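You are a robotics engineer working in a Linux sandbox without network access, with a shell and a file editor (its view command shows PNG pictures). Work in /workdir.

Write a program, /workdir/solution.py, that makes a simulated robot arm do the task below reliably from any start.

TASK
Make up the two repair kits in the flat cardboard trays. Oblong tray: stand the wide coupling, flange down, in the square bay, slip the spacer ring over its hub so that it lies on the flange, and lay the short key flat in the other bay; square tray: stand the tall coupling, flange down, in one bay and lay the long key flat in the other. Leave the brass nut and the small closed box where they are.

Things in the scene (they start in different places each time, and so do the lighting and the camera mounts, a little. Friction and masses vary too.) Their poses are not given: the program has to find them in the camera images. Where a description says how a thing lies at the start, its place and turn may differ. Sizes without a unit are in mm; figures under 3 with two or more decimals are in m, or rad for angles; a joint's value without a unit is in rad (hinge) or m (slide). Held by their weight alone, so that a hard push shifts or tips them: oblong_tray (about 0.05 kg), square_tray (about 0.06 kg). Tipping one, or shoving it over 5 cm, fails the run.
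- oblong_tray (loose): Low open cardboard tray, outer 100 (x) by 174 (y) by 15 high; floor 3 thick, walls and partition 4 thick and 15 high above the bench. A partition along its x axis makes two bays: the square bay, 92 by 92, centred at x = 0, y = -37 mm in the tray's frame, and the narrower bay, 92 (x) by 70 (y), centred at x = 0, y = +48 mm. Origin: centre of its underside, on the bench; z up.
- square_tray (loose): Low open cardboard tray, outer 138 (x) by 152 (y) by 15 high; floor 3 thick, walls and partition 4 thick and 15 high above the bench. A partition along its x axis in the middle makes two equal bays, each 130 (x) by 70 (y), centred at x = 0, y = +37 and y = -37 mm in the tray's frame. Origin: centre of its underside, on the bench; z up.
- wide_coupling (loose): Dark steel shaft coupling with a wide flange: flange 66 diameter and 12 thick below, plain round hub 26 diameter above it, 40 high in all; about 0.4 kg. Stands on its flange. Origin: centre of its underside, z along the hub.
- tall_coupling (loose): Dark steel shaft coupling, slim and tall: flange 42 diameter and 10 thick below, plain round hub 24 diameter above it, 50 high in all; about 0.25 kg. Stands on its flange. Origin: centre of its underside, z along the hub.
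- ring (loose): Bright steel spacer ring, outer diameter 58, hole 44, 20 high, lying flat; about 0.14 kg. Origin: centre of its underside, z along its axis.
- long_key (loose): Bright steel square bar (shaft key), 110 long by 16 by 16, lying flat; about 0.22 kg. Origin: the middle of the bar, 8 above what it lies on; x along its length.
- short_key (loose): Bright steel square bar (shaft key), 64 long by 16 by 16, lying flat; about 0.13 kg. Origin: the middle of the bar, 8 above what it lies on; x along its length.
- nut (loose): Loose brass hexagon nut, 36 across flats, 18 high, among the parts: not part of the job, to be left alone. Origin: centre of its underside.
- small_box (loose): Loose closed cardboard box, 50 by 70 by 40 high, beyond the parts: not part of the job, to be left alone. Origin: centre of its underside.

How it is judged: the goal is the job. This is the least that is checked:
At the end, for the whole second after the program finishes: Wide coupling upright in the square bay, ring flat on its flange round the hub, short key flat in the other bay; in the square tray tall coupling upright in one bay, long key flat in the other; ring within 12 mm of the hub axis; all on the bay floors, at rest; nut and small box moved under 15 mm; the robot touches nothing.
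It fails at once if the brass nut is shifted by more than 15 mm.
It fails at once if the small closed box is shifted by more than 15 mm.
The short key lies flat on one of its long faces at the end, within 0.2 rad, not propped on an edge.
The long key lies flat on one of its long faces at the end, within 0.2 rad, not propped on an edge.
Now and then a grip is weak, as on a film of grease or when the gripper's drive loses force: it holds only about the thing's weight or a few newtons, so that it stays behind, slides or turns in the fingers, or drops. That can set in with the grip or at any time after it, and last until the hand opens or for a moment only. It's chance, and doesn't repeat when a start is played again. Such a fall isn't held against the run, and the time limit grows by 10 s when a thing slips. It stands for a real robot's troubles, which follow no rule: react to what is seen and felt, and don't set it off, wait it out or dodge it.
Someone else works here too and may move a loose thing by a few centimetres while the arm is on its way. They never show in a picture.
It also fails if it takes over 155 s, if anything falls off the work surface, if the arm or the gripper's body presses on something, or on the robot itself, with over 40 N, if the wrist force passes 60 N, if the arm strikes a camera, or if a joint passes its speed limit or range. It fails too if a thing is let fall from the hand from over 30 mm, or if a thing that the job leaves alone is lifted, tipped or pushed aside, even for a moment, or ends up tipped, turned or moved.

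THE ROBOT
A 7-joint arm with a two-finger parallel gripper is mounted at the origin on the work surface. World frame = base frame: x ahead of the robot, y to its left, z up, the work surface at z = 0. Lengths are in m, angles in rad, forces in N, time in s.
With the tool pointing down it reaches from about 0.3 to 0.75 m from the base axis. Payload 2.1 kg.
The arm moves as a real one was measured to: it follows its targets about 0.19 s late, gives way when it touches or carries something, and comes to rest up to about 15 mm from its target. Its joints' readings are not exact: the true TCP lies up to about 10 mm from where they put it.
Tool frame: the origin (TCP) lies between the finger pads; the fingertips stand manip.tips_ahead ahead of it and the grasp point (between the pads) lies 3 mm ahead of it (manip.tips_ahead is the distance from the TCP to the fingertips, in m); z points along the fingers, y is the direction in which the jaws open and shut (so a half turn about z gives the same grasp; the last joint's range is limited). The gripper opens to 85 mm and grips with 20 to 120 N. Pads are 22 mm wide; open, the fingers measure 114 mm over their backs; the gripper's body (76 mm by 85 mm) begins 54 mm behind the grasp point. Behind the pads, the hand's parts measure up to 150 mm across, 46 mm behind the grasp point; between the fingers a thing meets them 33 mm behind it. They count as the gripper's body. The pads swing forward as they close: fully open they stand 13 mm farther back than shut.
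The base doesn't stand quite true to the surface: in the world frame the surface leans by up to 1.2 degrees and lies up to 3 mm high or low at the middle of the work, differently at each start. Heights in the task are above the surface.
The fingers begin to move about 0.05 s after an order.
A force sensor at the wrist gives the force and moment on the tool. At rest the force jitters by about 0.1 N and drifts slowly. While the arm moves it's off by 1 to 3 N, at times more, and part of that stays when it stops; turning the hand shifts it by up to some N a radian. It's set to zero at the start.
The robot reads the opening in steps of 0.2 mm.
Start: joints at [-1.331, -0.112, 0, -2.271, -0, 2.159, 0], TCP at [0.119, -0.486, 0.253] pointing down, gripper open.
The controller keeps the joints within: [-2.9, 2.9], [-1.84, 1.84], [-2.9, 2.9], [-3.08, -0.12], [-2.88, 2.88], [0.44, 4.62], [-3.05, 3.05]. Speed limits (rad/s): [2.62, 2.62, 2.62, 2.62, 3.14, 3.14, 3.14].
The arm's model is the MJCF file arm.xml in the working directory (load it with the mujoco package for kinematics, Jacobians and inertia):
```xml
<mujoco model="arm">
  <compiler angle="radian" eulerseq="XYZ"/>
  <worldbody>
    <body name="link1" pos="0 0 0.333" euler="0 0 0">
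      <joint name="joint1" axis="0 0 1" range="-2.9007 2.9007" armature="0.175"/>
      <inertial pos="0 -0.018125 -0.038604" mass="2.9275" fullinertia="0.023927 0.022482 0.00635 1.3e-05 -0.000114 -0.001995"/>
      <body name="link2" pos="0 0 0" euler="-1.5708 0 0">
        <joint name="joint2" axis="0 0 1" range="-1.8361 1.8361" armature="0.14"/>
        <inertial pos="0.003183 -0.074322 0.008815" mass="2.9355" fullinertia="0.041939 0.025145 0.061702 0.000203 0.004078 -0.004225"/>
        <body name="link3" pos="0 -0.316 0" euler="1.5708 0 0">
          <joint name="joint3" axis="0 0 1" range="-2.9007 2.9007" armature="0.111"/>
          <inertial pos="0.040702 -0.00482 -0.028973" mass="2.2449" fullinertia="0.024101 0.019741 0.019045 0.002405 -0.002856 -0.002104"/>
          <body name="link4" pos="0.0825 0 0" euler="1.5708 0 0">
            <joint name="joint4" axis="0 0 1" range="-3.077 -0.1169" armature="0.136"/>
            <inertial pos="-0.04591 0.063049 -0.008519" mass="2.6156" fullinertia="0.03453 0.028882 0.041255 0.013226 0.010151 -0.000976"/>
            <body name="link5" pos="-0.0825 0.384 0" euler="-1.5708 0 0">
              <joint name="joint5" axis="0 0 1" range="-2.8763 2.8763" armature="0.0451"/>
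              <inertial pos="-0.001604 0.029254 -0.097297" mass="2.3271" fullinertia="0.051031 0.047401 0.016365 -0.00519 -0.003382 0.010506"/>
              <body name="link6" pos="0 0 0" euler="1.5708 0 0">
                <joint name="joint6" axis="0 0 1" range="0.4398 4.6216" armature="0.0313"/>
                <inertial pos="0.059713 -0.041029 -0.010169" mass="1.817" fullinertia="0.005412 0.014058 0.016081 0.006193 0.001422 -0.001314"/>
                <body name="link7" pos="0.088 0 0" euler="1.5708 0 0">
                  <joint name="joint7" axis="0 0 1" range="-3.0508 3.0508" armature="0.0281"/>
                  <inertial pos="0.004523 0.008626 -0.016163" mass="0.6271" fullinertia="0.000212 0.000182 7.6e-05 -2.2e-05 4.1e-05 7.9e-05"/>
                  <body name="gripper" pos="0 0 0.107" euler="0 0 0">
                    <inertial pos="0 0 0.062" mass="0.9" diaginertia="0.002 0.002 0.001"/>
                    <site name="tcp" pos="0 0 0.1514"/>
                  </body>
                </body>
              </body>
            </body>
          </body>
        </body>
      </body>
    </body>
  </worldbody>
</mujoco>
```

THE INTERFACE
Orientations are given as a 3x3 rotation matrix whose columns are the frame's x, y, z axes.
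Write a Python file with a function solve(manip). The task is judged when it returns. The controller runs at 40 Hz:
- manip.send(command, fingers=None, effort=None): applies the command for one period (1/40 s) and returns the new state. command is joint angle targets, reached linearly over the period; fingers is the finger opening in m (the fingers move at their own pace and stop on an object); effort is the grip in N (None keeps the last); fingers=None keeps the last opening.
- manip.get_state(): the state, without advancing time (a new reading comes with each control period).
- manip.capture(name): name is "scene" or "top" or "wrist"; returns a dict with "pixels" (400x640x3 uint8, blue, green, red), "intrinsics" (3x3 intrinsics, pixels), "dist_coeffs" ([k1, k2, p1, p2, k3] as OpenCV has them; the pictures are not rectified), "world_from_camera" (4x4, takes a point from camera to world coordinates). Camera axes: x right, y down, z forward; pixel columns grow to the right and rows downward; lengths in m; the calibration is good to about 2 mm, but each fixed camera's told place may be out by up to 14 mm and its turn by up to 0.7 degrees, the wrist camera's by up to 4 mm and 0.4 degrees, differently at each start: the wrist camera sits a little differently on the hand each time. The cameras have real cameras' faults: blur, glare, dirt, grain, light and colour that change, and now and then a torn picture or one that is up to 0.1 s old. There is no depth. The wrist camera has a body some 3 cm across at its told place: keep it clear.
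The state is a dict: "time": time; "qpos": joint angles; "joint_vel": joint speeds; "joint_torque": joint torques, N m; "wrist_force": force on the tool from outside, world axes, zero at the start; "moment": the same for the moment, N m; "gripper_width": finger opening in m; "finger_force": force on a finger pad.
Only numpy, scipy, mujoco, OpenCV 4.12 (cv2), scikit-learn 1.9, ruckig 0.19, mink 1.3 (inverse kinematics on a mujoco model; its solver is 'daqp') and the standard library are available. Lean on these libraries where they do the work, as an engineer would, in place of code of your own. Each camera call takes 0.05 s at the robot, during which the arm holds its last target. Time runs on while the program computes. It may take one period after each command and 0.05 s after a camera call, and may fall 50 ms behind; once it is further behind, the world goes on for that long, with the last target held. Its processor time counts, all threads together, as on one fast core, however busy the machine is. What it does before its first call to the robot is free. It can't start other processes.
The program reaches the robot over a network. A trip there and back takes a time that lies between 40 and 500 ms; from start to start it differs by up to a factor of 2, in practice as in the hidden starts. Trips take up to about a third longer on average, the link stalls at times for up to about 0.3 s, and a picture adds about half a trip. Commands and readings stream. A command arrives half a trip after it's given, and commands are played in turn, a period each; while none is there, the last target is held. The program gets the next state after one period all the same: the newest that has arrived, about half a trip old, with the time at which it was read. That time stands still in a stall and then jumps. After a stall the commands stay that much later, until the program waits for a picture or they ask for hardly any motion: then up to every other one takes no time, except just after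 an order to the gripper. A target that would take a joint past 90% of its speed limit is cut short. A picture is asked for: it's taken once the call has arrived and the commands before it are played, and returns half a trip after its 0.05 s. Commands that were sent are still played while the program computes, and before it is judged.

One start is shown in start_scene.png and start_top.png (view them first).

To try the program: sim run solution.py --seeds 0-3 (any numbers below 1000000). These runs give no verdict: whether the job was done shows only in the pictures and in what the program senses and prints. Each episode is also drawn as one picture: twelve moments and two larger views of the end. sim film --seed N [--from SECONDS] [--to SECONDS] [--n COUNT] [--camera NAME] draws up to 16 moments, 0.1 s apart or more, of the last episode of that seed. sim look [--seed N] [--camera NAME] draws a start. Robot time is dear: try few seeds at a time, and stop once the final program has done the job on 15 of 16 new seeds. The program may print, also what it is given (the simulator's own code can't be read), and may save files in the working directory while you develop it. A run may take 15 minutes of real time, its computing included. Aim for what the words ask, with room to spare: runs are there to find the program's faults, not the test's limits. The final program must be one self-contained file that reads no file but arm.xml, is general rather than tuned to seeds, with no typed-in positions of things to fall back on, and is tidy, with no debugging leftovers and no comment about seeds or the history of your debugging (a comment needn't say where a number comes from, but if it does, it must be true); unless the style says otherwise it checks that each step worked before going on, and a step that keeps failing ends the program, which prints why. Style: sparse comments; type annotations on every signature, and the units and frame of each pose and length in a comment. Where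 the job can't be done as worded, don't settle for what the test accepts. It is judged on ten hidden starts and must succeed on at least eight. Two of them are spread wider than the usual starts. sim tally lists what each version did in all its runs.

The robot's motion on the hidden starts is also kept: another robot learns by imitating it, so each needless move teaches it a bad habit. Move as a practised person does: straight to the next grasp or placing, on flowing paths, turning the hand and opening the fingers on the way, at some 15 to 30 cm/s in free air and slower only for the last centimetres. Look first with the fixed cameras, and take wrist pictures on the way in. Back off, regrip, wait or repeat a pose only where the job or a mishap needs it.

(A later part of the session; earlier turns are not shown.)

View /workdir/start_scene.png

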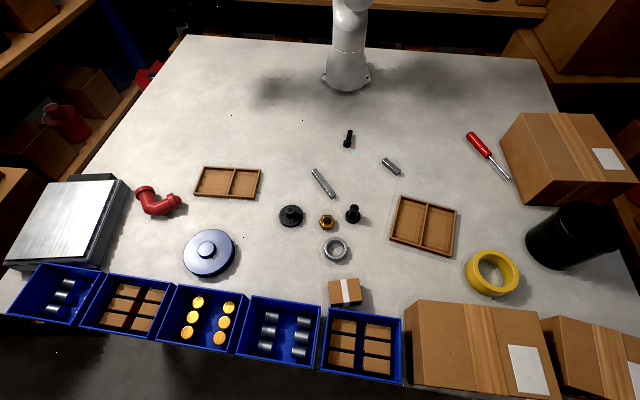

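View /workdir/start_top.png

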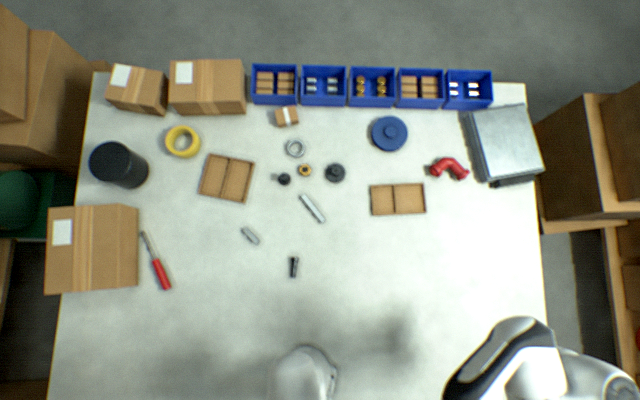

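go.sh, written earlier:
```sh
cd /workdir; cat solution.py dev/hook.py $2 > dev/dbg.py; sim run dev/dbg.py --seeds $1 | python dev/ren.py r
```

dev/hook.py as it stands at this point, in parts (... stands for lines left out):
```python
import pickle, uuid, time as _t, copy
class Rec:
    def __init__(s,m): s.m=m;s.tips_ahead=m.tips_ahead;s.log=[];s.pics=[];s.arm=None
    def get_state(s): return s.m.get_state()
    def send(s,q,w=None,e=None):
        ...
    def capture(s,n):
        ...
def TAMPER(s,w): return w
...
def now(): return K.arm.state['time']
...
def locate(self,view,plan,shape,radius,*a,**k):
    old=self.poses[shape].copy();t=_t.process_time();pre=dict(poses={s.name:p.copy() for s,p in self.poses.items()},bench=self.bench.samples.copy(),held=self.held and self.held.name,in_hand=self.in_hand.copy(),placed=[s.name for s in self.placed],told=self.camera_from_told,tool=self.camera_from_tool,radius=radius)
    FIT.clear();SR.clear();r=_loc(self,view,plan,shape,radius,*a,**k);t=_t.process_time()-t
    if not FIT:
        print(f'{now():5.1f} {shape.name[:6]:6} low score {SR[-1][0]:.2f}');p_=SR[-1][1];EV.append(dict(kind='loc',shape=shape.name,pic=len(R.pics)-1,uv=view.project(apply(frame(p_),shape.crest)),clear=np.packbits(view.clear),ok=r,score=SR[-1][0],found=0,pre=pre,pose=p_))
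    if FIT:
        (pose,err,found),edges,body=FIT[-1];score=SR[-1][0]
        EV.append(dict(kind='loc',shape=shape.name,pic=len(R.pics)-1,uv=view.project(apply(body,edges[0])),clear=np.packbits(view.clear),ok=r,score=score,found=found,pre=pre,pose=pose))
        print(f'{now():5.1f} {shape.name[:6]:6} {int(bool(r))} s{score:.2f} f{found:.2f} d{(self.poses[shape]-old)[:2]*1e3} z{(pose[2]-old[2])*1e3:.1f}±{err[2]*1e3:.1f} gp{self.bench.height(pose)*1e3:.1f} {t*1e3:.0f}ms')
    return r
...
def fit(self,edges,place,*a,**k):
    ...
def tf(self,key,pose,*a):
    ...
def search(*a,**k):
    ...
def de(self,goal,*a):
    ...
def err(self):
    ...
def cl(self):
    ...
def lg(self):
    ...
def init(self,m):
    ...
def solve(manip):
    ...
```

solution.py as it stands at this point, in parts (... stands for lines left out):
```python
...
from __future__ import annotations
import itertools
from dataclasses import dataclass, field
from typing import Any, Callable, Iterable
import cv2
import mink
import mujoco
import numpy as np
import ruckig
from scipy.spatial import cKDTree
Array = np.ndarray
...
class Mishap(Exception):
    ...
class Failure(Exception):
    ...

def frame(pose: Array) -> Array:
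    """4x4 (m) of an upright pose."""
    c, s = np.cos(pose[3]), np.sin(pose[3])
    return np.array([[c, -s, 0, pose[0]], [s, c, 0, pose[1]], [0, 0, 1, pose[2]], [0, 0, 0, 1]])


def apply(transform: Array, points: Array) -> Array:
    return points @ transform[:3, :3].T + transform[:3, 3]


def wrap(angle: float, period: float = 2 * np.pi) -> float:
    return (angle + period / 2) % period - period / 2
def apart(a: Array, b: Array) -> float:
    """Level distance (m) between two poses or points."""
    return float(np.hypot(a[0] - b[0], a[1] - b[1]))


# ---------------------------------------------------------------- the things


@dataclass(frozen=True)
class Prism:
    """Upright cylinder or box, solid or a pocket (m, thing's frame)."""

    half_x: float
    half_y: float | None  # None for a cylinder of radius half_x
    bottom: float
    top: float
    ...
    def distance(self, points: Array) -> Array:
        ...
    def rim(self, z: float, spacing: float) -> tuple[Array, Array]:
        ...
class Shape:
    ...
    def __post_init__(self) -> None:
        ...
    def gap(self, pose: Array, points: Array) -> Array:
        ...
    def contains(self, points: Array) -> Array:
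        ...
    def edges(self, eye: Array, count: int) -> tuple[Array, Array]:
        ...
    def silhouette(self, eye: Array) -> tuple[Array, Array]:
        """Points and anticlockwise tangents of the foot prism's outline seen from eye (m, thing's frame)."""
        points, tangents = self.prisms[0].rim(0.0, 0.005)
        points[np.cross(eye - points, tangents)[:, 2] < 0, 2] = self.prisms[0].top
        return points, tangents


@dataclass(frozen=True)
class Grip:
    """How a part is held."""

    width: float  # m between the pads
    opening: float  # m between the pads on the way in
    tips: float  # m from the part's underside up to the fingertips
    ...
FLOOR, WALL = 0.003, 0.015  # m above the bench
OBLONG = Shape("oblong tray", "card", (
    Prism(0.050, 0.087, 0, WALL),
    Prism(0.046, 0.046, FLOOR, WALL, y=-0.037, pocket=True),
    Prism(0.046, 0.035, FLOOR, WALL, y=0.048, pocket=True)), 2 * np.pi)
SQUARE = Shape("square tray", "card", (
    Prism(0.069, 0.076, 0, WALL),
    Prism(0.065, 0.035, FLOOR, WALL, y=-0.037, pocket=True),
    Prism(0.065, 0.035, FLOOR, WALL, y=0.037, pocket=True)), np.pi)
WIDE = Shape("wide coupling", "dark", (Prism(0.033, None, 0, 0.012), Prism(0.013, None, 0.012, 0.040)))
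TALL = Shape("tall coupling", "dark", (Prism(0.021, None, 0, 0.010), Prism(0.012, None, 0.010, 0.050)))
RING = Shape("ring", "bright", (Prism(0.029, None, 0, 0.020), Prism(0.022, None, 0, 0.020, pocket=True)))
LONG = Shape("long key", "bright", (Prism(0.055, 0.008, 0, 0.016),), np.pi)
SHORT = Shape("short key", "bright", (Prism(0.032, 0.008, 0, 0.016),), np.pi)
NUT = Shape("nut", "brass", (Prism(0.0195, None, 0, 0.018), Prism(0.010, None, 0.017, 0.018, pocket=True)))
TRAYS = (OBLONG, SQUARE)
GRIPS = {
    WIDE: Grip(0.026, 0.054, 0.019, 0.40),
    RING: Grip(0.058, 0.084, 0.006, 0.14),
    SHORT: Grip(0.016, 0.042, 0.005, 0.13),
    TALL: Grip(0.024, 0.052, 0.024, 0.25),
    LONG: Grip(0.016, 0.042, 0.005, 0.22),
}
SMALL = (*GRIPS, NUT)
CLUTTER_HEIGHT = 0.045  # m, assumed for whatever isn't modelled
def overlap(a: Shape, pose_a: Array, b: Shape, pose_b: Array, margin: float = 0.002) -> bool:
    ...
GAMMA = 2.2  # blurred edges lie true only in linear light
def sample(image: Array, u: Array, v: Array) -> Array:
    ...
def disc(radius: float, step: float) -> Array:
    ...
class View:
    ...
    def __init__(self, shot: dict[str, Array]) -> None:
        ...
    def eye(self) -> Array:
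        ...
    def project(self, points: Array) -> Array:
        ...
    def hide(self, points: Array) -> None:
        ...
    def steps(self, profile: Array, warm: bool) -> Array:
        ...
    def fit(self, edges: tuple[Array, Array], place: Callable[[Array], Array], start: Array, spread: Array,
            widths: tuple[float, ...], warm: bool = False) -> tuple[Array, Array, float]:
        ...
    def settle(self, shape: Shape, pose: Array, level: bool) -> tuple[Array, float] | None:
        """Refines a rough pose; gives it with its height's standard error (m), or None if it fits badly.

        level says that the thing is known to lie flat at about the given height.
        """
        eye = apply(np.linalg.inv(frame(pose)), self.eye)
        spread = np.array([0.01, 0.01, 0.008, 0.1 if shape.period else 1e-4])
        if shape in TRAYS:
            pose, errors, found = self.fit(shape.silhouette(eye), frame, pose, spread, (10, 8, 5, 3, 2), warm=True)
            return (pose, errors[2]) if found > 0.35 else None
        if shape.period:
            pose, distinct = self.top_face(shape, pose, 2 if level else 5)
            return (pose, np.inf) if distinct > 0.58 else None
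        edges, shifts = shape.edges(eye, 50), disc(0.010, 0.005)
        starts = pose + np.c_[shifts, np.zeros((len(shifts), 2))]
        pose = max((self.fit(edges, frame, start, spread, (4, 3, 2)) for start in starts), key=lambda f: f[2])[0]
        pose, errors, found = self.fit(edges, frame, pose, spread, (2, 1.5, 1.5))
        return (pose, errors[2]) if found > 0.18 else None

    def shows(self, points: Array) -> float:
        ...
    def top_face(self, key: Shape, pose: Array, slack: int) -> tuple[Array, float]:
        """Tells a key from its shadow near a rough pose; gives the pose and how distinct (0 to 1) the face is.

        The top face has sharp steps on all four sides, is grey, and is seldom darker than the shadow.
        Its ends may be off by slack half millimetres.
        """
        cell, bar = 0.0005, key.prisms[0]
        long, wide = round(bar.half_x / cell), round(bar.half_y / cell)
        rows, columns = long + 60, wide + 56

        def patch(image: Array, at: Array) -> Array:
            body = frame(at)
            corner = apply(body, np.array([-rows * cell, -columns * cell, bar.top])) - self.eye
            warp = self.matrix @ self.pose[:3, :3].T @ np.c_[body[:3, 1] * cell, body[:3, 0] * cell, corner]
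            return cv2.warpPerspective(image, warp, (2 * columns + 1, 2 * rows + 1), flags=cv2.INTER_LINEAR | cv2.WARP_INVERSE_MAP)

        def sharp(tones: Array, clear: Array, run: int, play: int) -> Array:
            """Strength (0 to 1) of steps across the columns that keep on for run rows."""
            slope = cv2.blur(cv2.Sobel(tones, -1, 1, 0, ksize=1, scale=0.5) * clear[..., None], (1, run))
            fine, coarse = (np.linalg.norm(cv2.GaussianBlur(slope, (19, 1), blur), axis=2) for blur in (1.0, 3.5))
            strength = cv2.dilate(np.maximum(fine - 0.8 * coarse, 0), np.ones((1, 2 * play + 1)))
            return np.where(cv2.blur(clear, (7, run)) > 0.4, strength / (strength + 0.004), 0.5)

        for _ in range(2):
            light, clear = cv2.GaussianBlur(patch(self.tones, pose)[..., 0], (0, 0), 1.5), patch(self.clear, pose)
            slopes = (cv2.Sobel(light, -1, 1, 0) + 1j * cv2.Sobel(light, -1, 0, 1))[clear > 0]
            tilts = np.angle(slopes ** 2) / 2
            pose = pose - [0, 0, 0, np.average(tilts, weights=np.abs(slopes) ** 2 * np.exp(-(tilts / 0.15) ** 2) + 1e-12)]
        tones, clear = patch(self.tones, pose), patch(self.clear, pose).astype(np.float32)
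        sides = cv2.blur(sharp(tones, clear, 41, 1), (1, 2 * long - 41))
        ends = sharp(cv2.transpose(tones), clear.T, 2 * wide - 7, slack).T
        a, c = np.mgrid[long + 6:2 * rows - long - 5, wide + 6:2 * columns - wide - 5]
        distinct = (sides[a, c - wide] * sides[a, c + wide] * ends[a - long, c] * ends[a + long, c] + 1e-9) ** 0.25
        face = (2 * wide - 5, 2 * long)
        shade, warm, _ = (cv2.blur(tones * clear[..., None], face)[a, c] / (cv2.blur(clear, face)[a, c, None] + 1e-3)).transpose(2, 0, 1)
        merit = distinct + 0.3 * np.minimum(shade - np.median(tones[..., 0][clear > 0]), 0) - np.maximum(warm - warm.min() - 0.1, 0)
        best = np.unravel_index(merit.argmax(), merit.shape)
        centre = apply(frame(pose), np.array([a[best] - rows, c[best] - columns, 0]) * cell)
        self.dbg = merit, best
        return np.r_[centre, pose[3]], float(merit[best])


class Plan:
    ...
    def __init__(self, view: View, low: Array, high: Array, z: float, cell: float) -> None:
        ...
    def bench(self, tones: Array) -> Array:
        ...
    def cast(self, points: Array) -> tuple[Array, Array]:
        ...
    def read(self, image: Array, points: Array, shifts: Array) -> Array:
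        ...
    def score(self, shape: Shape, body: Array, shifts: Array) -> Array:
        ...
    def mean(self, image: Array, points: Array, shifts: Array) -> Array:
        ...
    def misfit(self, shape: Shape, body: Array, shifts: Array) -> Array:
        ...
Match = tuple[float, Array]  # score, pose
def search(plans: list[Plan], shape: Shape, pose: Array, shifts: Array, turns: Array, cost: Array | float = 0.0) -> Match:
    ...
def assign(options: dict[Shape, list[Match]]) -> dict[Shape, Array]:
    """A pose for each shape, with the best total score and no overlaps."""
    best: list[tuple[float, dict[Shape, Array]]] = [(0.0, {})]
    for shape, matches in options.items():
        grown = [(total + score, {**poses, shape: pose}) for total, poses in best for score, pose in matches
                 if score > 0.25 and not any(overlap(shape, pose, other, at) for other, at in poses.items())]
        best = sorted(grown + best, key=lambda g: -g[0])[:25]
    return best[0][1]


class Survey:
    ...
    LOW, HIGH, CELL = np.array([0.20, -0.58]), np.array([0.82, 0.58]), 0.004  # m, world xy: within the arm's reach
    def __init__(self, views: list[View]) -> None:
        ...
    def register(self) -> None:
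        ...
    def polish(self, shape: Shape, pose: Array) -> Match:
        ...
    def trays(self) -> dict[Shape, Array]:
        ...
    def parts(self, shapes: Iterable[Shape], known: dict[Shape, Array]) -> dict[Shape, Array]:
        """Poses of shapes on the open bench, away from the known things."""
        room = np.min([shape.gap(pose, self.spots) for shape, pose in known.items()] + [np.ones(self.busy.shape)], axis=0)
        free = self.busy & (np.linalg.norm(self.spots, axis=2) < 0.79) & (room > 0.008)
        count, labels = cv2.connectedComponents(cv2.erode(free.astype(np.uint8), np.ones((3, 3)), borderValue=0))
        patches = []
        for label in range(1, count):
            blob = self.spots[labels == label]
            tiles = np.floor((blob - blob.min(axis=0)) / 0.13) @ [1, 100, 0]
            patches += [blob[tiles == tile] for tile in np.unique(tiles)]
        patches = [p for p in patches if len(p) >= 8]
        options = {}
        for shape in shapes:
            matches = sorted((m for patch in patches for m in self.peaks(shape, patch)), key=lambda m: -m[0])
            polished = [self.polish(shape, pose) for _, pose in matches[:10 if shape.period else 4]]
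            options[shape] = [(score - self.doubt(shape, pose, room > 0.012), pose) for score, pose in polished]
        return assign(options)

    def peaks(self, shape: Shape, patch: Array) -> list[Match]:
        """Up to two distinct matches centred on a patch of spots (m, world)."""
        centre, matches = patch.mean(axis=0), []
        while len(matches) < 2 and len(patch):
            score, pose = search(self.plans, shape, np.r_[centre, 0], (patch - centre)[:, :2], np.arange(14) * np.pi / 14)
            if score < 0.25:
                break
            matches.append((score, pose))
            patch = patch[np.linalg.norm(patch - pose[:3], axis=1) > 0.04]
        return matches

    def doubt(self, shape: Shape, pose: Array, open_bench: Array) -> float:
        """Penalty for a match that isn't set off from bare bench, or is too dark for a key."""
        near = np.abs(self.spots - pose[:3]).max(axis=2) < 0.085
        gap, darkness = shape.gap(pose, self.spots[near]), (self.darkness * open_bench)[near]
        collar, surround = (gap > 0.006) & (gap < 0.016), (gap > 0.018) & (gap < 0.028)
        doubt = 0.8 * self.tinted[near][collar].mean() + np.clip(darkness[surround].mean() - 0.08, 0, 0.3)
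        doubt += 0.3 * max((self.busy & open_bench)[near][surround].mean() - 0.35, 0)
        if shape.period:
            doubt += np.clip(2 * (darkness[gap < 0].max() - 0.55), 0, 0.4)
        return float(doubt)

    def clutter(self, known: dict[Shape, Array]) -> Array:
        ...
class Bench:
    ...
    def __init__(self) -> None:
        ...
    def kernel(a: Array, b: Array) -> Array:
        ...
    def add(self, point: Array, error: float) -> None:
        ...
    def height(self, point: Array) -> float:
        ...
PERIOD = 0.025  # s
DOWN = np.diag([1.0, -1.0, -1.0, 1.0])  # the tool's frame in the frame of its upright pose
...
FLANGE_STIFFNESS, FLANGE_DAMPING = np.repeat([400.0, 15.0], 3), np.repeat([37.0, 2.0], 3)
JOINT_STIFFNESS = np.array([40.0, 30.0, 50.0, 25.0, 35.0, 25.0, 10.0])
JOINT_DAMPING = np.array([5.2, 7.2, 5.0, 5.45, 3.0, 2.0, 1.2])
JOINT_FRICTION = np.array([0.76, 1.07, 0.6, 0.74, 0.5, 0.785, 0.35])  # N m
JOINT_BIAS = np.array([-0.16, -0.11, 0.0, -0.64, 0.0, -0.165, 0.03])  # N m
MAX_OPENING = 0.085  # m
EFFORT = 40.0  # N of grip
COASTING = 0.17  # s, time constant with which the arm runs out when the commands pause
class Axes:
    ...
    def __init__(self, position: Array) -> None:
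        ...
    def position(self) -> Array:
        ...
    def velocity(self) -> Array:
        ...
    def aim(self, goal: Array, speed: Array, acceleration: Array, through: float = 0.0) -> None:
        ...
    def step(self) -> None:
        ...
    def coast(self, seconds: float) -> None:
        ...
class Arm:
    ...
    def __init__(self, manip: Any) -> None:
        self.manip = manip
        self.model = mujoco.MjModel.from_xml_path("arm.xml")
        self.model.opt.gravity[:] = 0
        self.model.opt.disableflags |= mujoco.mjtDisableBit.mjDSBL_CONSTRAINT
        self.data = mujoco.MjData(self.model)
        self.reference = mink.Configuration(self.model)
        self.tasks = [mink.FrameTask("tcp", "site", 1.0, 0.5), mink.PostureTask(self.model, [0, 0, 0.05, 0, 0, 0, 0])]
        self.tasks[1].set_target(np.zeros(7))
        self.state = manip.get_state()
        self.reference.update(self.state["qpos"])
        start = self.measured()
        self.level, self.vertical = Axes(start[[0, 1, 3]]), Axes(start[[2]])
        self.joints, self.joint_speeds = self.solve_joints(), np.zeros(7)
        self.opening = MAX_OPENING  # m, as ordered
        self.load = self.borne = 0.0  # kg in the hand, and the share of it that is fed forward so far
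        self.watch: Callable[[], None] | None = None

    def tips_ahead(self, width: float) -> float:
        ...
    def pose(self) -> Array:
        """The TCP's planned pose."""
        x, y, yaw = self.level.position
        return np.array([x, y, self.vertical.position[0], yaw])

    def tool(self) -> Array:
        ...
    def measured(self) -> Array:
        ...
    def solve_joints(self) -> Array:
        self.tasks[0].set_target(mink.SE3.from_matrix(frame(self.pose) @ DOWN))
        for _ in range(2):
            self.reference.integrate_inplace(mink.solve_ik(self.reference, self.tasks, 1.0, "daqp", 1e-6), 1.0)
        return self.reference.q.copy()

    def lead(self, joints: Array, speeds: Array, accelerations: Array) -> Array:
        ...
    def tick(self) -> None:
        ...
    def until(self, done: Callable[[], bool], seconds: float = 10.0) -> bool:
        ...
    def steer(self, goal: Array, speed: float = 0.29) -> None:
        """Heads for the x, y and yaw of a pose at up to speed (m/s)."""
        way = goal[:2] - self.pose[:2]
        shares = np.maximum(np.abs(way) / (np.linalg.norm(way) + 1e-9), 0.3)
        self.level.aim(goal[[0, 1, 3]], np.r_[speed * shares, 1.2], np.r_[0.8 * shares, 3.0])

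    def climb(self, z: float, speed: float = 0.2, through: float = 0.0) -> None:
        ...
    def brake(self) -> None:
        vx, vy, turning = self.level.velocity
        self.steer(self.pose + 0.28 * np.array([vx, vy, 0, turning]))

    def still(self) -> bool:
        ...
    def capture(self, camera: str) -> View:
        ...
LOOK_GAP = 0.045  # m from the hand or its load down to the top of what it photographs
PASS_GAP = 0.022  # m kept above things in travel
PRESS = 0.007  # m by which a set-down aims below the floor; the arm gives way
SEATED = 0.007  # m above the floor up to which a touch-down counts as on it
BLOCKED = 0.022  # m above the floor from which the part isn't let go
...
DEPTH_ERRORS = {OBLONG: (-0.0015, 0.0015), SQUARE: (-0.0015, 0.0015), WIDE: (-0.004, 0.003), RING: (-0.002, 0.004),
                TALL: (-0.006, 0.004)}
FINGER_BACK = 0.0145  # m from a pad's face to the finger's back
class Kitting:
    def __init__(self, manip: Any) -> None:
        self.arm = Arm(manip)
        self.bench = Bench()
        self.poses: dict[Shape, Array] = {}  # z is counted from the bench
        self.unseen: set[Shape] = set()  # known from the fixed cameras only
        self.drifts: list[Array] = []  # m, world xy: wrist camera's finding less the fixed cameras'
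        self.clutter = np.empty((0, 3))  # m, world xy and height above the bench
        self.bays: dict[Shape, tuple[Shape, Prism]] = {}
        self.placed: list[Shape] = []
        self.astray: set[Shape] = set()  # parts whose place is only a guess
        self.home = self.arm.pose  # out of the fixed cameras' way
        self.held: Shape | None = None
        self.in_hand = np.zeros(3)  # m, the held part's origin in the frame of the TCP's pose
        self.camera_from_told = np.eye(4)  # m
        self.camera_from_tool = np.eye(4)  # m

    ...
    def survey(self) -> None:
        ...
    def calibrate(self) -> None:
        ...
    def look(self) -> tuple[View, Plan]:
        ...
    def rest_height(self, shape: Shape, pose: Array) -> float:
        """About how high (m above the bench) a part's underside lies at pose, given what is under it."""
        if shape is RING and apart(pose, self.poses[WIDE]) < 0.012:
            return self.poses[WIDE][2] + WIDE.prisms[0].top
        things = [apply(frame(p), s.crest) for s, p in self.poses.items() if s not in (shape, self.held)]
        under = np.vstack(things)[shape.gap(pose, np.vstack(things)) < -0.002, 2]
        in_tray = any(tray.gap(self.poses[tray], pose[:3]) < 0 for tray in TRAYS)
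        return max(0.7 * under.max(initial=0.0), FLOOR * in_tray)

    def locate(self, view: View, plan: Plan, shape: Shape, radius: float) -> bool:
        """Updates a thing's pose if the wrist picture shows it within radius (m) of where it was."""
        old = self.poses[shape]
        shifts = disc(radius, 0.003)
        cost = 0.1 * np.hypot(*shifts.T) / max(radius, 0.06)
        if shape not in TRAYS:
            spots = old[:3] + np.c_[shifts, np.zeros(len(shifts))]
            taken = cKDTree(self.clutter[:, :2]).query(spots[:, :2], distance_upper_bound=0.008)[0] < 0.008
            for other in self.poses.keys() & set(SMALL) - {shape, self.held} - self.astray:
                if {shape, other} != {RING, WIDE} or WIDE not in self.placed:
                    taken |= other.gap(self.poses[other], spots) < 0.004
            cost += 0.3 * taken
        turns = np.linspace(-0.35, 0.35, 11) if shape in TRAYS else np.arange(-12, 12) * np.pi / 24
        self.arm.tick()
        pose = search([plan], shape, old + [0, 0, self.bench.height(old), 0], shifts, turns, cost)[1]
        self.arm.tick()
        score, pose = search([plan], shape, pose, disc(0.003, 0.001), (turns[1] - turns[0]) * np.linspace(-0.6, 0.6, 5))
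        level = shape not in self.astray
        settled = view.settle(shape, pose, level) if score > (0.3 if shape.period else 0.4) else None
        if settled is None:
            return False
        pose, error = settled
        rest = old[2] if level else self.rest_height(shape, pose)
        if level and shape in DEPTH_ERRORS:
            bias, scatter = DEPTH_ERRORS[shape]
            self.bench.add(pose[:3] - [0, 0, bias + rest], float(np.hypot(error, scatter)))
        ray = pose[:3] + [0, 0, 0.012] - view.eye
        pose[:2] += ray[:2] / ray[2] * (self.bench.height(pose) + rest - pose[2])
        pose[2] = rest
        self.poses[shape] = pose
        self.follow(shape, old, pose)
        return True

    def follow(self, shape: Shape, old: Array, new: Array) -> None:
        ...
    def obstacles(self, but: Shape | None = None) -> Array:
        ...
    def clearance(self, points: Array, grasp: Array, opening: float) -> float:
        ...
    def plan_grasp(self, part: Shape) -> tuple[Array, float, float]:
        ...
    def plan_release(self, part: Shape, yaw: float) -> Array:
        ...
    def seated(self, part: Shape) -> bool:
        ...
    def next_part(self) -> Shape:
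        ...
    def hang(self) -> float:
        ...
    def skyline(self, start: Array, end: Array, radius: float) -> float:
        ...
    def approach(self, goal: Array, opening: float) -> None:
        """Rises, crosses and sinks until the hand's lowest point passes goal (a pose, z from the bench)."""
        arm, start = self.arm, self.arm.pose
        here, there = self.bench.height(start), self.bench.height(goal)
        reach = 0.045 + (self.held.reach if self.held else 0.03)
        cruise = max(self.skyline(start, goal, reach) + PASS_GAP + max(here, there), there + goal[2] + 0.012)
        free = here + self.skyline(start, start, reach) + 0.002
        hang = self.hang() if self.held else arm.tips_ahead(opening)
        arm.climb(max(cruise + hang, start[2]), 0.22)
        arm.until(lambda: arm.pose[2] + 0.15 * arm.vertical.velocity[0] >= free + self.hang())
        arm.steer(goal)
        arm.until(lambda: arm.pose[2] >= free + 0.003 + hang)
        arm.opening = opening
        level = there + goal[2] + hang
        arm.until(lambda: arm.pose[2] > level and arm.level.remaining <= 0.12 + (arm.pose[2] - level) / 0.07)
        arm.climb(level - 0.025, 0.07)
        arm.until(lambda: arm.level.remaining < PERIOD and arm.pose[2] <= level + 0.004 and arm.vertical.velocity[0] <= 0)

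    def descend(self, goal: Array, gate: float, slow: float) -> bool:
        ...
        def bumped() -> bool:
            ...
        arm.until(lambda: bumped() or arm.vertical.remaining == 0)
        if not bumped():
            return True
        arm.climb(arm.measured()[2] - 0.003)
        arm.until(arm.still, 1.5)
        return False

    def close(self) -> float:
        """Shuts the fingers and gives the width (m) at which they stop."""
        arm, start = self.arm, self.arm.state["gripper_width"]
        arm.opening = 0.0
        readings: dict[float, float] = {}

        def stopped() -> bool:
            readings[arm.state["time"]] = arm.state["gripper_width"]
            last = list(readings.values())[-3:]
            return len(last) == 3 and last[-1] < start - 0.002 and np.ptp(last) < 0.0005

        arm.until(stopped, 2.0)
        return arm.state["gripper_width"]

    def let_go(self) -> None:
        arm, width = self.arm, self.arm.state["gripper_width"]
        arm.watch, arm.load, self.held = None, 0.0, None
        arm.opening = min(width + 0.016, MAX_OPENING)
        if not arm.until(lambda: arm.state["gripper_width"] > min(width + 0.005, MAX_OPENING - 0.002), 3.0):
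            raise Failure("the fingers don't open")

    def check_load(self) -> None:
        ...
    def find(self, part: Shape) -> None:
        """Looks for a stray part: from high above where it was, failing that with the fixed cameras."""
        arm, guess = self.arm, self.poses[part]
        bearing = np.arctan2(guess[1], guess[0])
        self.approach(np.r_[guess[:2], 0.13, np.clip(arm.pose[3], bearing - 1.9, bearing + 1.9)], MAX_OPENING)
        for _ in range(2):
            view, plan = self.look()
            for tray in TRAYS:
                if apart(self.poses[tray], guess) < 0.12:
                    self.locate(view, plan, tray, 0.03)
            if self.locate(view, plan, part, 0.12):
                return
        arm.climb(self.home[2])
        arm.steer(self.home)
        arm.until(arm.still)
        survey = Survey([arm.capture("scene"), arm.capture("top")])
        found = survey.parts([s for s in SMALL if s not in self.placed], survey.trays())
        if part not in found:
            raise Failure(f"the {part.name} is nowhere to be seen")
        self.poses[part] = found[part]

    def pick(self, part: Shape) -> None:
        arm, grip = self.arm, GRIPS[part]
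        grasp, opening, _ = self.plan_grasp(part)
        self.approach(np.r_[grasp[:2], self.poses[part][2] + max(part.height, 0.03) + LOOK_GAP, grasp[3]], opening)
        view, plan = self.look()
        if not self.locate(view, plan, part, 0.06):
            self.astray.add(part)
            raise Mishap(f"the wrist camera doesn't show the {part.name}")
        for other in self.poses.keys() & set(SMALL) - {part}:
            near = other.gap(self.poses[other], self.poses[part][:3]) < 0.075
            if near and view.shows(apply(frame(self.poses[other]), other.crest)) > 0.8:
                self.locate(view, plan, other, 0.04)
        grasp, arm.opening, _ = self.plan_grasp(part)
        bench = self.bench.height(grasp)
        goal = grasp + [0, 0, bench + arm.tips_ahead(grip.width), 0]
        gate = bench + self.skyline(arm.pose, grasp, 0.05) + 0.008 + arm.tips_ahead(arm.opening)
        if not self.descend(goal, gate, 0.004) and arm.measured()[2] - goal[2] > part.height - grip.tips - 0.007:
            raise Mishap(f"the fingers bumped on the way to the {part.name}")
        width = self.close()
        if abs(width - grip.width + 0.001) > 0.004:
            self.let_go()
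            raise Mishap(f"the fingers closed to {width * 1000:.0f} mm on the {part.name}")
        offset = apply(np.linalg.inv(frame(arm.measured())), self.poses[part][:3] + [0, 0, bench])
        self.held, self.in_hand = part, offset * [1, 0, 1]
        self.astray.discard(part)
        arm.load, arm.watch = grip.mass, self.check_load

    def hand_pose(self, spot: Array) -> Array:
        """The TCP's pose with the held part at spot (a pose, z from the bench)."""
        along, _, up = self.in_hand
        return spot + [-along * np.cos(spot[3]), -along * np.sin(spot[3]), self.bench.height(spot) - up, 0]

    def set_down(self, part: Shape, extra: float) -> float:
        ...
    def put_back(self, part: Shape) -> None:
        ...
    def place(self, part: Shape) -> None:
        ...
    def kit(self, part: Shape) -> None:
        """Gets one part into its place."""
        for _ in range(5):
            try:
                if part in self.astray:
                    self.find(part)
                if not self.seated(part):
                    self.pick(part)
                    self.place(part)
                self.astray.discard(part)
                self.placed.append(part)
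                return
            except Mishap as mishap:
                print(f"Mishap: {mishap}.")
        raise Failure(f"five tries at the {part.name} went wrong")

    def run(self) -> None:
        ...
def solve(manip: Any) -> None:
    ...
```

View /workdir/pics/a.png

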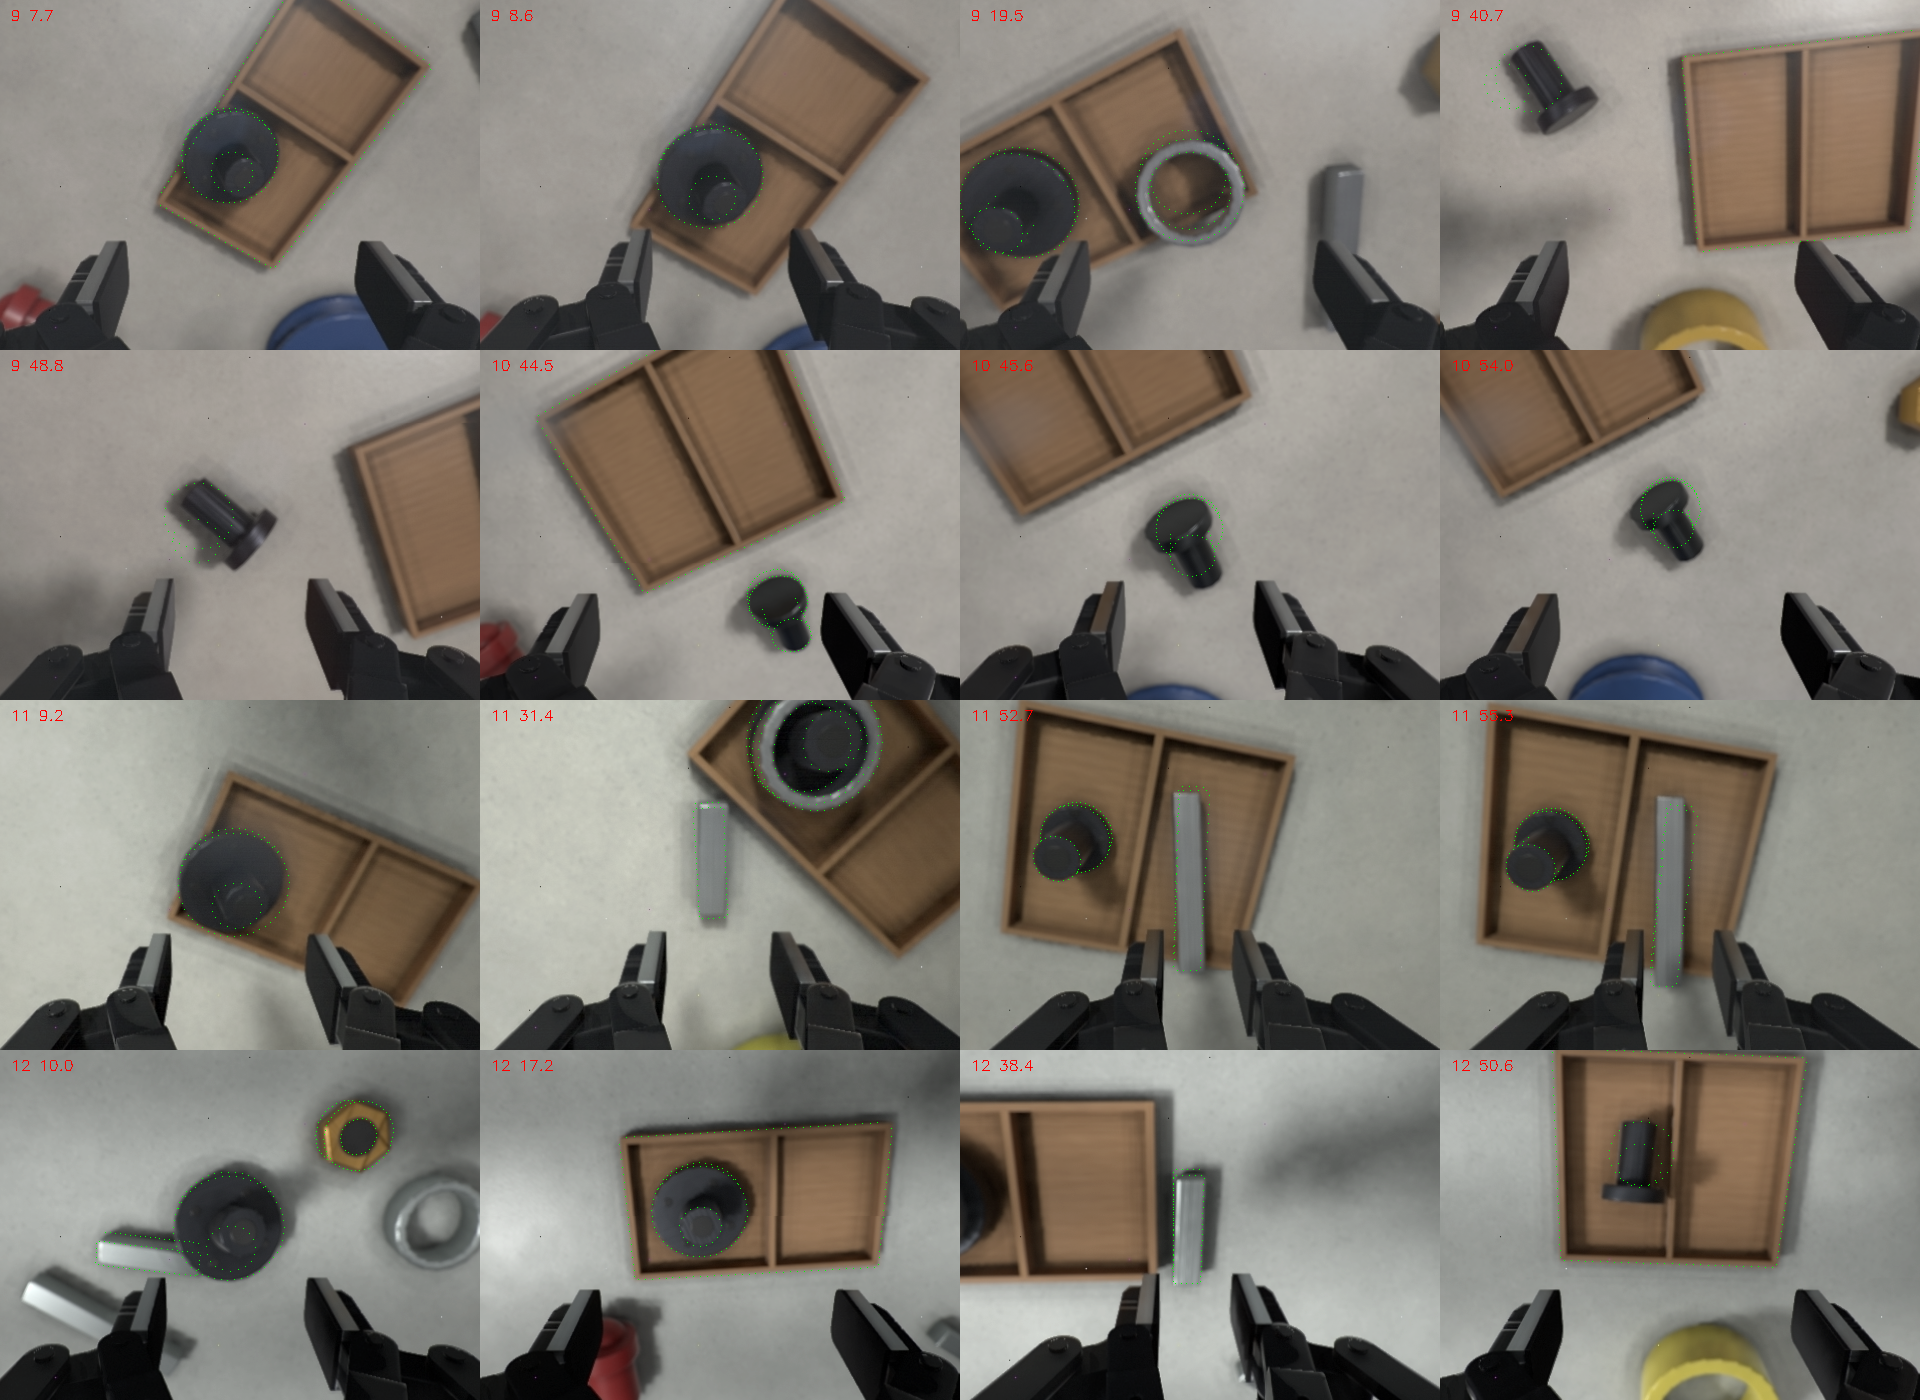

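```bash
cd /workdir; cat > /tmp/e7.py <<'E'
exec(open('dev/ed.py').read())
rep('''def apply(transform''','''def pitched(angle: float) -> Array:
    """4x4 of a turn (rad) about y."""
    c, s = np.cos(angle), np.sin(angle)
    return np.array([[c, 0, s, 0], [0, 1, 0, 0], [-s, 0, c, 0], [0, 0, 0, 1]])


def apply(transform''')
rep('''@dataclass(frozen=True)
class Grip:''','''class Toppled(Shape):
    """A coupling on its side. Its origin is on the bench under the place to grip, x towards the hub's end."""

    def __init__(self, coupling: Shape, hold: float) -> None:
        """hold: how far (m) the place to grip is from the flange's underside."""
        flange, hub = coupling.prisms
        super().__init__(coupling.name, coupling.finish, (Prism(hub.top - hold, hub.half_x, 0, 2 * hub.half_x),), 2 * np.pi)
        self.coupling, self.hold = coupling, hold
        self.droop = np.arctan2(flange.half_x - hub.half_x, hub.top - flange.top)  # rad, of the axis
        self.hold_height = hub.half_x * np.cos(self.droop) + (hub.top - hold) * np.sin(self.droop)  # m
        self.body = (frame(np.array([0, 0, self.hold_height, 0])) @ pitched(np.pi / 2 + self.droop)
                     @ frame(np.array([0, 0, -hold, 0])))

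    def edges(self, eye: Array, count: int) -> tuple[Array, Array]:
        points, tangents = self.coupling.edges(apply(np.linalg.inv(self.body), eye), count)
        return apply(self.body, points), tangents @ self.body[:3, :3].T


@dataclass(frozen=True)
class Grip:''')
rep("TRAYS = (OBLONG, SQUARE)\n","FALLEN = Toppled(TALL, 0.035)\nTRAYS, KEYS = (OBLONG, SQUARE), (SHORT, LONG)\n")
rep("        if shape.period:\n            pose, distinct","        if shape in KEYS:\n            pose, distinct")
rep("        if shape.period:\n            doubt","        if shape in KEYS:\n            doubt")
rep("matches[:10 if shape.period else 4]","matches[:10 if shape in KEYS else 4]")
rep("        self.dbg = merit, best\n","")
rep("if score > 0.25 and not any(","if score > 0.15 and not any(")
rep("            if score < 0.25:\n                break","            if score < 0.2:\n                break")
# arm tilt
rep("Axes(start[[0, 1, 3]]), Axes(start[[2]])","Axes(np.r_[start[[0, 1, 3]], 0.0]), Axes(start[[2]])\n        self.tilt = 0.0  # rad about the jaws' axis, taken up with the next steer")
rep("x, y, yaw = self.level.position","x, y, yaw, _ = self.level.position")
rep("frame(self.pose) @ DOWN))","frame(self.pose) @ pitched(self.level.position[3]) @ DOWN))")
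rep("self.level.aim(goal[[0, 1, 3]], np.r_[speed * shares, 1.2], np.r_[0.8 * shares, 3.0])","self.level.aim(np.r_[goal[[0, 1, 3]], self.tilt], np.r_[speed * shares, 1.2, 0.7], np.r_[0.8 * shares, 3.0, 1.5])")
rep("vx, vy, turning = self.level.velocity","vx, vy, turning, _ = self.level.velocity")
rep("        arm.steer(goal)\n        arm.until(lambda: arm.pose[2] >= free","        arm.tilt = 0.0\n        arm.steer(goal)\n        arm.until(lambda: arm.pose[2] >= free")
rep("        self.home = ","        self.toppled = False  # the tall coupling lies on its side\n        self.home = ")
rep("0.7 * under.max","0.6 * under.max")
span("        turns = np.linspace(-0.35","        if settled is None",'''        level, start = shape not in self.astray, old + [0, 0, self.bench.height(old), 0]
        matches = {}
        for form in (TALL, FALLEN) if shape is TALL and not level else (shape,):
            span = 0.7 if form in TRAYS else form.period
            turns = np.linspace(-span / 2, span / 2, 11 if form in TRAYS else 1 + round(span / 0.13))
            self.arm.tick()
            pose = search([plan], form, start, shifts, turns, cost)[1]
            self.arm.tick()
            matches[form] = search([plan], form, pose, disc(0.003, 0.001), np.linspace(-0.06, 0.06, 5))
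        form = max(matches, key=lambda f: matches[f][0])
        score, pose = matches[form]
        settled = view.settle(form, pose, level) if score > (0.3 if form in KEYS else 0.4) else None
''')
rep("        self.poses[shape] = pose\n        self.follow","        self.poses[shape] = pose\n        if shape is TALL:\n            self.toppled = form is FALLEN\n        self.follow")
rep("survey.trays())\n        if part not in found","survey.trays() | {part: guess})\n        if part not in found")
rep('''        for other in self.poses.keys() & set(SMALL) - {part}:
''','''        if part is TALL and self.toppled:
            raise Mishap(f"the {part.name} lies on its side")
        for other in self.poses.keys() & set(SMALL) - {part}:
''')
rep('''    def hand_pose(''','''    def stand_up(self) -> None:
        """Grips the toppled coupling's hub at a slant, swings it nearly upright and lets it settle on its flange."""
        arm, grip = self.arm, GRIPS[TALL]
        slant, lean, depth = 0.63, 0.40, 0.006  # rad of the hand at first, rad of the coupling at last, m of tip past the axis
        pose = self.poses[TALL]
        bearing = np.arctan2(pose[1], pose[0])
        yaw = bearing + wrap(pose[3] - bearing, np.pi)
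        self.approach(np.r_[pose[:2], pose[2] + TALL.height + LOOK_GAP, yaw], 0.048)
        if not self.locate(*self.look(), TALL, 0.04) or not self.toppled:
            return
        pose = self.poses[TALL]
        yaw += wrap(pose[3] - yaw, np.pi)
        way, side = frame(pose)[:3, 0], np.sign(np.cos(pose[3] - yaw))

        def swing_to(hub: Array, tilt: float) -> None:
            """Brings the place between the fingertips to hub (m, z from the bench), hand tilted by tilt (rad)."""
            back = (arm.tips_ahead(grip.width) - depth) * (way * np.sin(tilt) + [0, 0, np.cos(tilt)])
            goal = np.r_[hub + back + [0, 0, self.bench.height(hub)], yaw]
            arm.tilt = side * tilt
            arm.steer(goal)
            arm.until(lambda: arm.level.remaining < 0.3)
            self.descend(goal, arm.pose[2], 0.012)
            arm.until(arm.still, 1.0)

        swing_to(pose[:3] + [0, 0, FALLEN.hold_height], slant)
        self.grip(TALL)
        spots = pose[:2] + disc(0.12, 0.01)
        room = cKDTree(self.obstacles()[:, :2]).query(spots)[0]
        spot = np.r_[spots[(np.minimum(room, 0.04) - 0.1 * np.linalg.norm(spots - pose[:2], axis=1)).argmax()], 0.0, yaw]
        spot[2] = self.rest_height(TALL, spot)
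        arm.climb(self.bench.height(spot) + 0.105)
        arm.until(lambda: arm.vertical.remaining < 0.2)
        rim, c, s = TALL.reach, np.cos(lean), np.sin(lean)
        hub = spot[:3] + way * (rim * (1 - c) + FALLEN.hold * s) + [0, 0, FALLEN.hold * c + rim * s - 0.003]
        swing_to(hub, slant + lean - np.pi / 2 - FALLEN.droop)
        self.let_go()
        self.poses[TALL], self.toppled = spot, False

    def hand_pose(''')
span("        width = self.close()\n","    def stand_up",'''        self.grip(part)
        offset = apply(np.linalg.inv(frame(arm.measured())), self.poses[part][:3] + [0, 0, bench])
        self.in_hand = offset * [1, 0, 1]
        self.astray.discard(part)

''')
span("    def close(self)","    def let_go",'''    def grip(self, part: Shape) -> None:
        """Shuts the fingers, checks that they stop at the part's width, and from then on watches that."""
        arm, start = self.arm, self.arm.state["gripper_width"]
        widths: dict[float, float] = {}  # m, by the reading's time

        def stopped() -> bool:
            widths[arm.state["time"]] = arm.state["gripper_width"]
            last = list(widths.values())[-3:]
            return len(last) == 3 and last[-1] < start - 0.002 and np.ptp(last) < 0.0005

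        arm.opening = 0.0
        arm.until(stopped, 2.0)
        width = arm.state["gripper_width"]
        if not -0.005 < width - GRIPS[part].width < 0.003:
            self.let_go()
            self.astray.add(part)
            raise Mishap(f"the fingers closed to {width * 1000:.0f} mm on the {part.name}")
        self.held, arm.load, arm.watch = part, GRIPS[part].mass, self.check_load

''')
span("        for _ in range(5):\n            try:","            except Mishap",'''        for _ in range(6):
            try:
                if part in self.astray:
                    self.find(part)
                if part is TALL and self.toppled:
                    self.stand_up()
                    continue
                if not self.seated(part):
                    self.pick(part)
                    self.place(part)
                self.astray.discard(part)
                self.placed.append(part)
                return
''')
rep("five tries","six tries")
done()
E
python /tmp/e7.py; python - <<'E'
s=open('/workdir/dev/hook.py').read()
a=s.index('_cl=');b=s.index('_lg=')
s=s[:a]+'''_cl=Kitting.grip
def cl(self,p):
    _cl(self,p);print(f'{now():5.1f} close w{self.arm.state["gripper_width"]*1e3:.1f} e{err(self)} F{self.arm.state["finger_force"]:.0f}')
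Kitting.grip=cl
'''+s[b:]
s=s.replace("score=SR[-1][0]\n","score=max(x[0] for x in SR[1::2])\n").replace("{t*1e3:.0f}ms')","{t*1e3:.0f}ms'+(' TOPPLED' if shape is TALL and self.toppled else ''))")
open('/workdir/dev/hook.py','w').write(s)
E
(cat dev/drop.py; cat <<'E'
def run(self):
    self.calibrate();self.survey();self.kit(TALL);self.arm.climb(0.12);self.arm.until(self.arm.still,2)
Kitting.run=run
E
) > dev/drop2.py; bash dev/go.sh 9-14 dev/drop2.py
```

```text
seed 9: ran (16.17 s, 2.0 s of it while the program computed)
  peaks (forces smoothed over 0.04 s; joint_speed as a share of its limit): {'wrist_N': 4.9, 'joint_speed': 0.38}; upsets: ['wide_coupling was moved 22 mm at 3.2 s']
  printed:
      4.6 tall c 1 s0.83 f0.53 d[ 3.0 -7.8] z-7.4±2.1 gp-1.2 41ms
      4.6 nut    1 s0.89 f0.27 d[ 0.4 -2.9] z2.0±3.1 gp-1.2 44ms
      5.8 close w22.8 e[-0.3 -1.0  1.0 -0.5] F39
      7.3 DROP tall coupling left 46 mm
    Mishap: the tall coupling slipped out.
      8.8 square 1 s0.90 f0.75 d[-3.5 16.7] z1.3±0.6 gp2.6 24ms
      9.0 tall c low score 0.38
      9.2 square 1 s1.01 f0.73 d[-0.5  0.3] z1.4±0.5 gp2.8 26ms
      9.4 tall c low score 0.22
    Stopped: the tall coupling is nowhere to be seen.
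seed 10: ran (16.39 s, 1.16 s of it while the program computed)
  peaks (forces smoothed over 0.04 s; joint_speed as a share of its limit): {'wrist_N': 4.73, 'joint_speed': 0.31}
  printed:
      4.5 tall c 1 s0.91 f0.60 d[  6.0 -11.4] z-2.6±2.0 gp3.0 43ms
      4.5 short  1 s0.80 f0.69 d[-0.3 -1.0] z3.0±0.0 gp3.0 26ms
      4.6 ring   1 s0.71 f0.29 d[-0.9 -1.7] z-0.7±2.0 gp2.1 48ms
      5.9 close w22.8 e[-1.0 -0.2  0.8 -0.1] F40
      6.6 DROP tall coupling left 194 mm
    Mishap: the tall coupling slipped out.
      8.5 square 1 s0.91 f0.75 d[-1.1 -2.1] z5.1±0.6 gp6.1 26ms
      8.7 tall c 1 s0.82 f0.57 d[30.4 31.7] z-2.9±2.5 gp4.7 221ms
      9.6 tall c 1 s0.81 f0.59 d[0.5 0.8] z-2.1±2.1 gp4.7 102ms
      9.7 short  1 s0.61 f0.65 d[-0.7  0.6] z4.5±0.0 gp4.5 31ms
      9.7 ring   1 s0.77 f0.39 d[0.2 0.4] z-1.0±1.9 gp3.7 50ms
     10.9 close w22.8 e[-0.0  0.6  0.8 -0.1] F40
     12.4 square 1 s1.00 f0.75 d[-1.9 -0.1] z3.5±0.6 gp5.5 52ms
     13.3 open e[0.2 1.3 5.7 1.1]
    Both kits are made up.
seed 11: ran (32.81 s, 1.52 s of it while the program computed)
  peaks (forces smoothed over 0.04 s; joint_speed as a share of its limit): {'wrist_N': 15.32, 'joint_speed': 0.39}
  printed:
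      5.0 tall c 1 s0.87 f0.49 d[17.5  1.1] z-2.4±2.3 gp3.2 45ms
      6.3 close w22.6 e[-0.7 -0.3  1.1 -1.4] F40
      7.8 DROP tall coupling left 65 mm
    Mishap: the tall coupling slipped out.
      9.1 square 1 s1.04 f0.76 d[-5.4 -6.5] z0.1±0.6 gp1.6 27ms
      9.4 tall c 1 s0.51 f0.36 d[18.0 22.4] z1.2±3.2 gp1.7 245ms
     10.3 tall c 1 s0.50 f0.35 d[0.1 0.5] z-7.2±2.8 gp1.7 98ms
     11.9 open e[ 9.2  2.2 26.8  6.0]
    Mishap: the fingers closed to 0 mm on the tall coupling.
     13.2 square 1 s1.03 f0.72 d[ -5.5 -17.5] z1.4±0.6 gp2.3 24ms
     13.4 tall c 1 s0.49 f0.42 d[9.8 2.9] z-4.8±3.9 gp2.3 236ms TOPPLED
     15.5 tall c 1 s0.44 f0.35 d[-5.7  8.9] z9.9±2.6 gp2.3 79ms TOPPLED
     18.3 close w20.5 e[-0.6  1.3 -0.2 -3.3] F39
     22.3 open e[-1.6  0.2  0.3  5.6]
     24.6 square 1 s1.11 f0.76 d[ 0.4 -2.4] z0.2±0.6 gp2.1 24ms
     24.8 tall c 1 s0.73 f0.44 d[ 1.6 -8.8] z-4.2±2.6 gp2.1 216ms
     26.8 tall c 1 s0.74 f0.46 d[-1.1  2.3] z-4.9±2.3 gp2.1 102ms
     28.0 close w22.8 e[ 0.4  1.4  0.4 -4.4] F39
     29.1 square 1 s0.99 f0.73 d[-2.1  1.5] z-0.5±0.8 gp1.8 45ms
     30.1 open e[ 1.6  0.5  7.0 -0.6]
    Both kits are made up.
seed 12: ran (24.85 s, 1.23 s of it while the program computed)
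  peaks (forces smoothed over 0.04 s; joint_speed as a share of its limit): {'wrist_N': 38.75, 'joint_speed': 0.63}
  printed:
      5.1 tall c 1 s0.85 f0.46 d[ 1.9 -6.1] z-0.1±2.1 gp5.3 42ms
      6.3 close w22.8 e[-0.3 -1.3  1.3 -0.6] F40
      7.2 DROP tall coupling left 61 mm
    Mishap: the tall coupling slipped out.
      8.7 square 1 s1.02 f0.65 d[3.4 9.2] z3.3±0.7 gp4.9 28ms
      8.9 tall c 1 s0.54 f0.34 d[15.4 27.1] z6.4±3.4 gp4.9 226ms TOPPLED
     11.1 tall c 1 s0.62 f0.53 d[14.0  3.0] z-6.0±2.2 gp5.0 88ms TOPPLED
     15.0 open e[-206.5 -155.8   93.3   80.2]
    Mishap: the fingers closed to 0 mm on the tall coupling.
     17.4 square 1 s1.04 f0.75 d[3.8 4.0] z-0.2±0.6 gp3.1 28ms
     17.6 tall c 1 s0.58 f0.46 d[ -9.9 -23.9] z-6.8±2.8 gp3.2 216ms
     18.8 tall c 1 s0.52 f0.34 d[-0.9  0.5] z-0.9±2.7 gp3.2 98ms
     19.9 close w21.9 e[ 0.1 -1.4  1.4  1.0] F39
     21.0 square 1 s1.03 f0.77 d[-0.3 -0.3] z2.0±0.6 gp3.2 44ms
     22.0 open e[ 0.3 -1.4  6.4  0.4]
    Both kits are made up.
seed 13: ran (12.32 s, 1.07 s of it while the program computed)
  peaks (forces smoothed over 0.04 s; joint_speed as a share of its limit): {'wrist_N': 4.31, 'joint_speed': 0.31}; upsets: ['wide_coupling was moved 32 mm at 3.2 s']
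  printed:
      5.1 tall c 1 s0.88 f0.63 d[ 2.9 -9.0] z-2.2±1.8 gp3.4 43ms
      6.4 close w22.8 e[-0.7 -1.5  0.9 -0.7] F39
      7.6 DROP tall coupling left 31 mm
    Mishap: the tall coupling slipped out.
      9.5 square 1 s1.08 f0.76 d[0.3 3.7] z5.0±0.6 gp6.3 24ms
      9.8 tall c 1 s0.79 f0.59 d[10.7 -6.8] z1.0±2.4 gp6.2 240ms
    Both kits are made up.
seed 14: ran (29.89 s, 1.39 s of it while the program computed)
  peaks (forces smoothed over 0.04 s; joint_speed as a share of its limit): {'wrist_N': 7.91, 'joint_speed': 0.79}
  printed:
      3.8 tall c 1 s0.80 f0.43 d[  3.5 -13.7] z-0.9±2.2 gp4.4 44ms
      5.1 close w22.8 e[ 0.3 -0.5 -0.5  0.1] F39
      6.1 DROP tall coupling left 244 mm
    Mishap: the tall coupling slipped out.
      8.2 tall c 1 s0.44 f0.24 d[-105.4  -38.5] z-4.5±3.2 gp4.3 219ms
      9.4 tall c 1 s0.44 f0.52 d[-10.2 -18.6] z-5.5±2.3 gp4.3 97ms TOPPLED
    Mishap: the tall coupling lies on its side.
     10.7 tall c 1 s0.43 f0.52 d[ 0.1 -1.2] z-6.5±2.4 gp4.3 233ms TOPPLED
     11.9 tall c 1 s0.47 f0.52 d[ 0.2 -0.7] z-7.9±2.0 gp4.3 83ms TOPPLED
     15.0 close w22.4 e[ 1.6 10.6 -0.2  6.0] F39
     19.0 open e[ 1.8 -3.6  0.5 -9.8]
     21.6 tall c 1 s0.83 f0.51 d[-4.7 -6.8] z-7.0±2.7 gp4.3 223ms
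     22.9 tall c 1 s0.77 f0.39 d[-0.7 -1.1] z0.2±2.4 gp4.3 108ms
     24.0 close w22.6 e[ 0.7  0.6 -0.4  0.1] F39
     26.1 square 1 s1.02 f0.58 d[9.7 0.6] z3.8±0.8 gp5.3 47ms
     27.1 open e[ 0.7 -0.2  7.6 -2.3]
    Both kits are made up.
6 run
```

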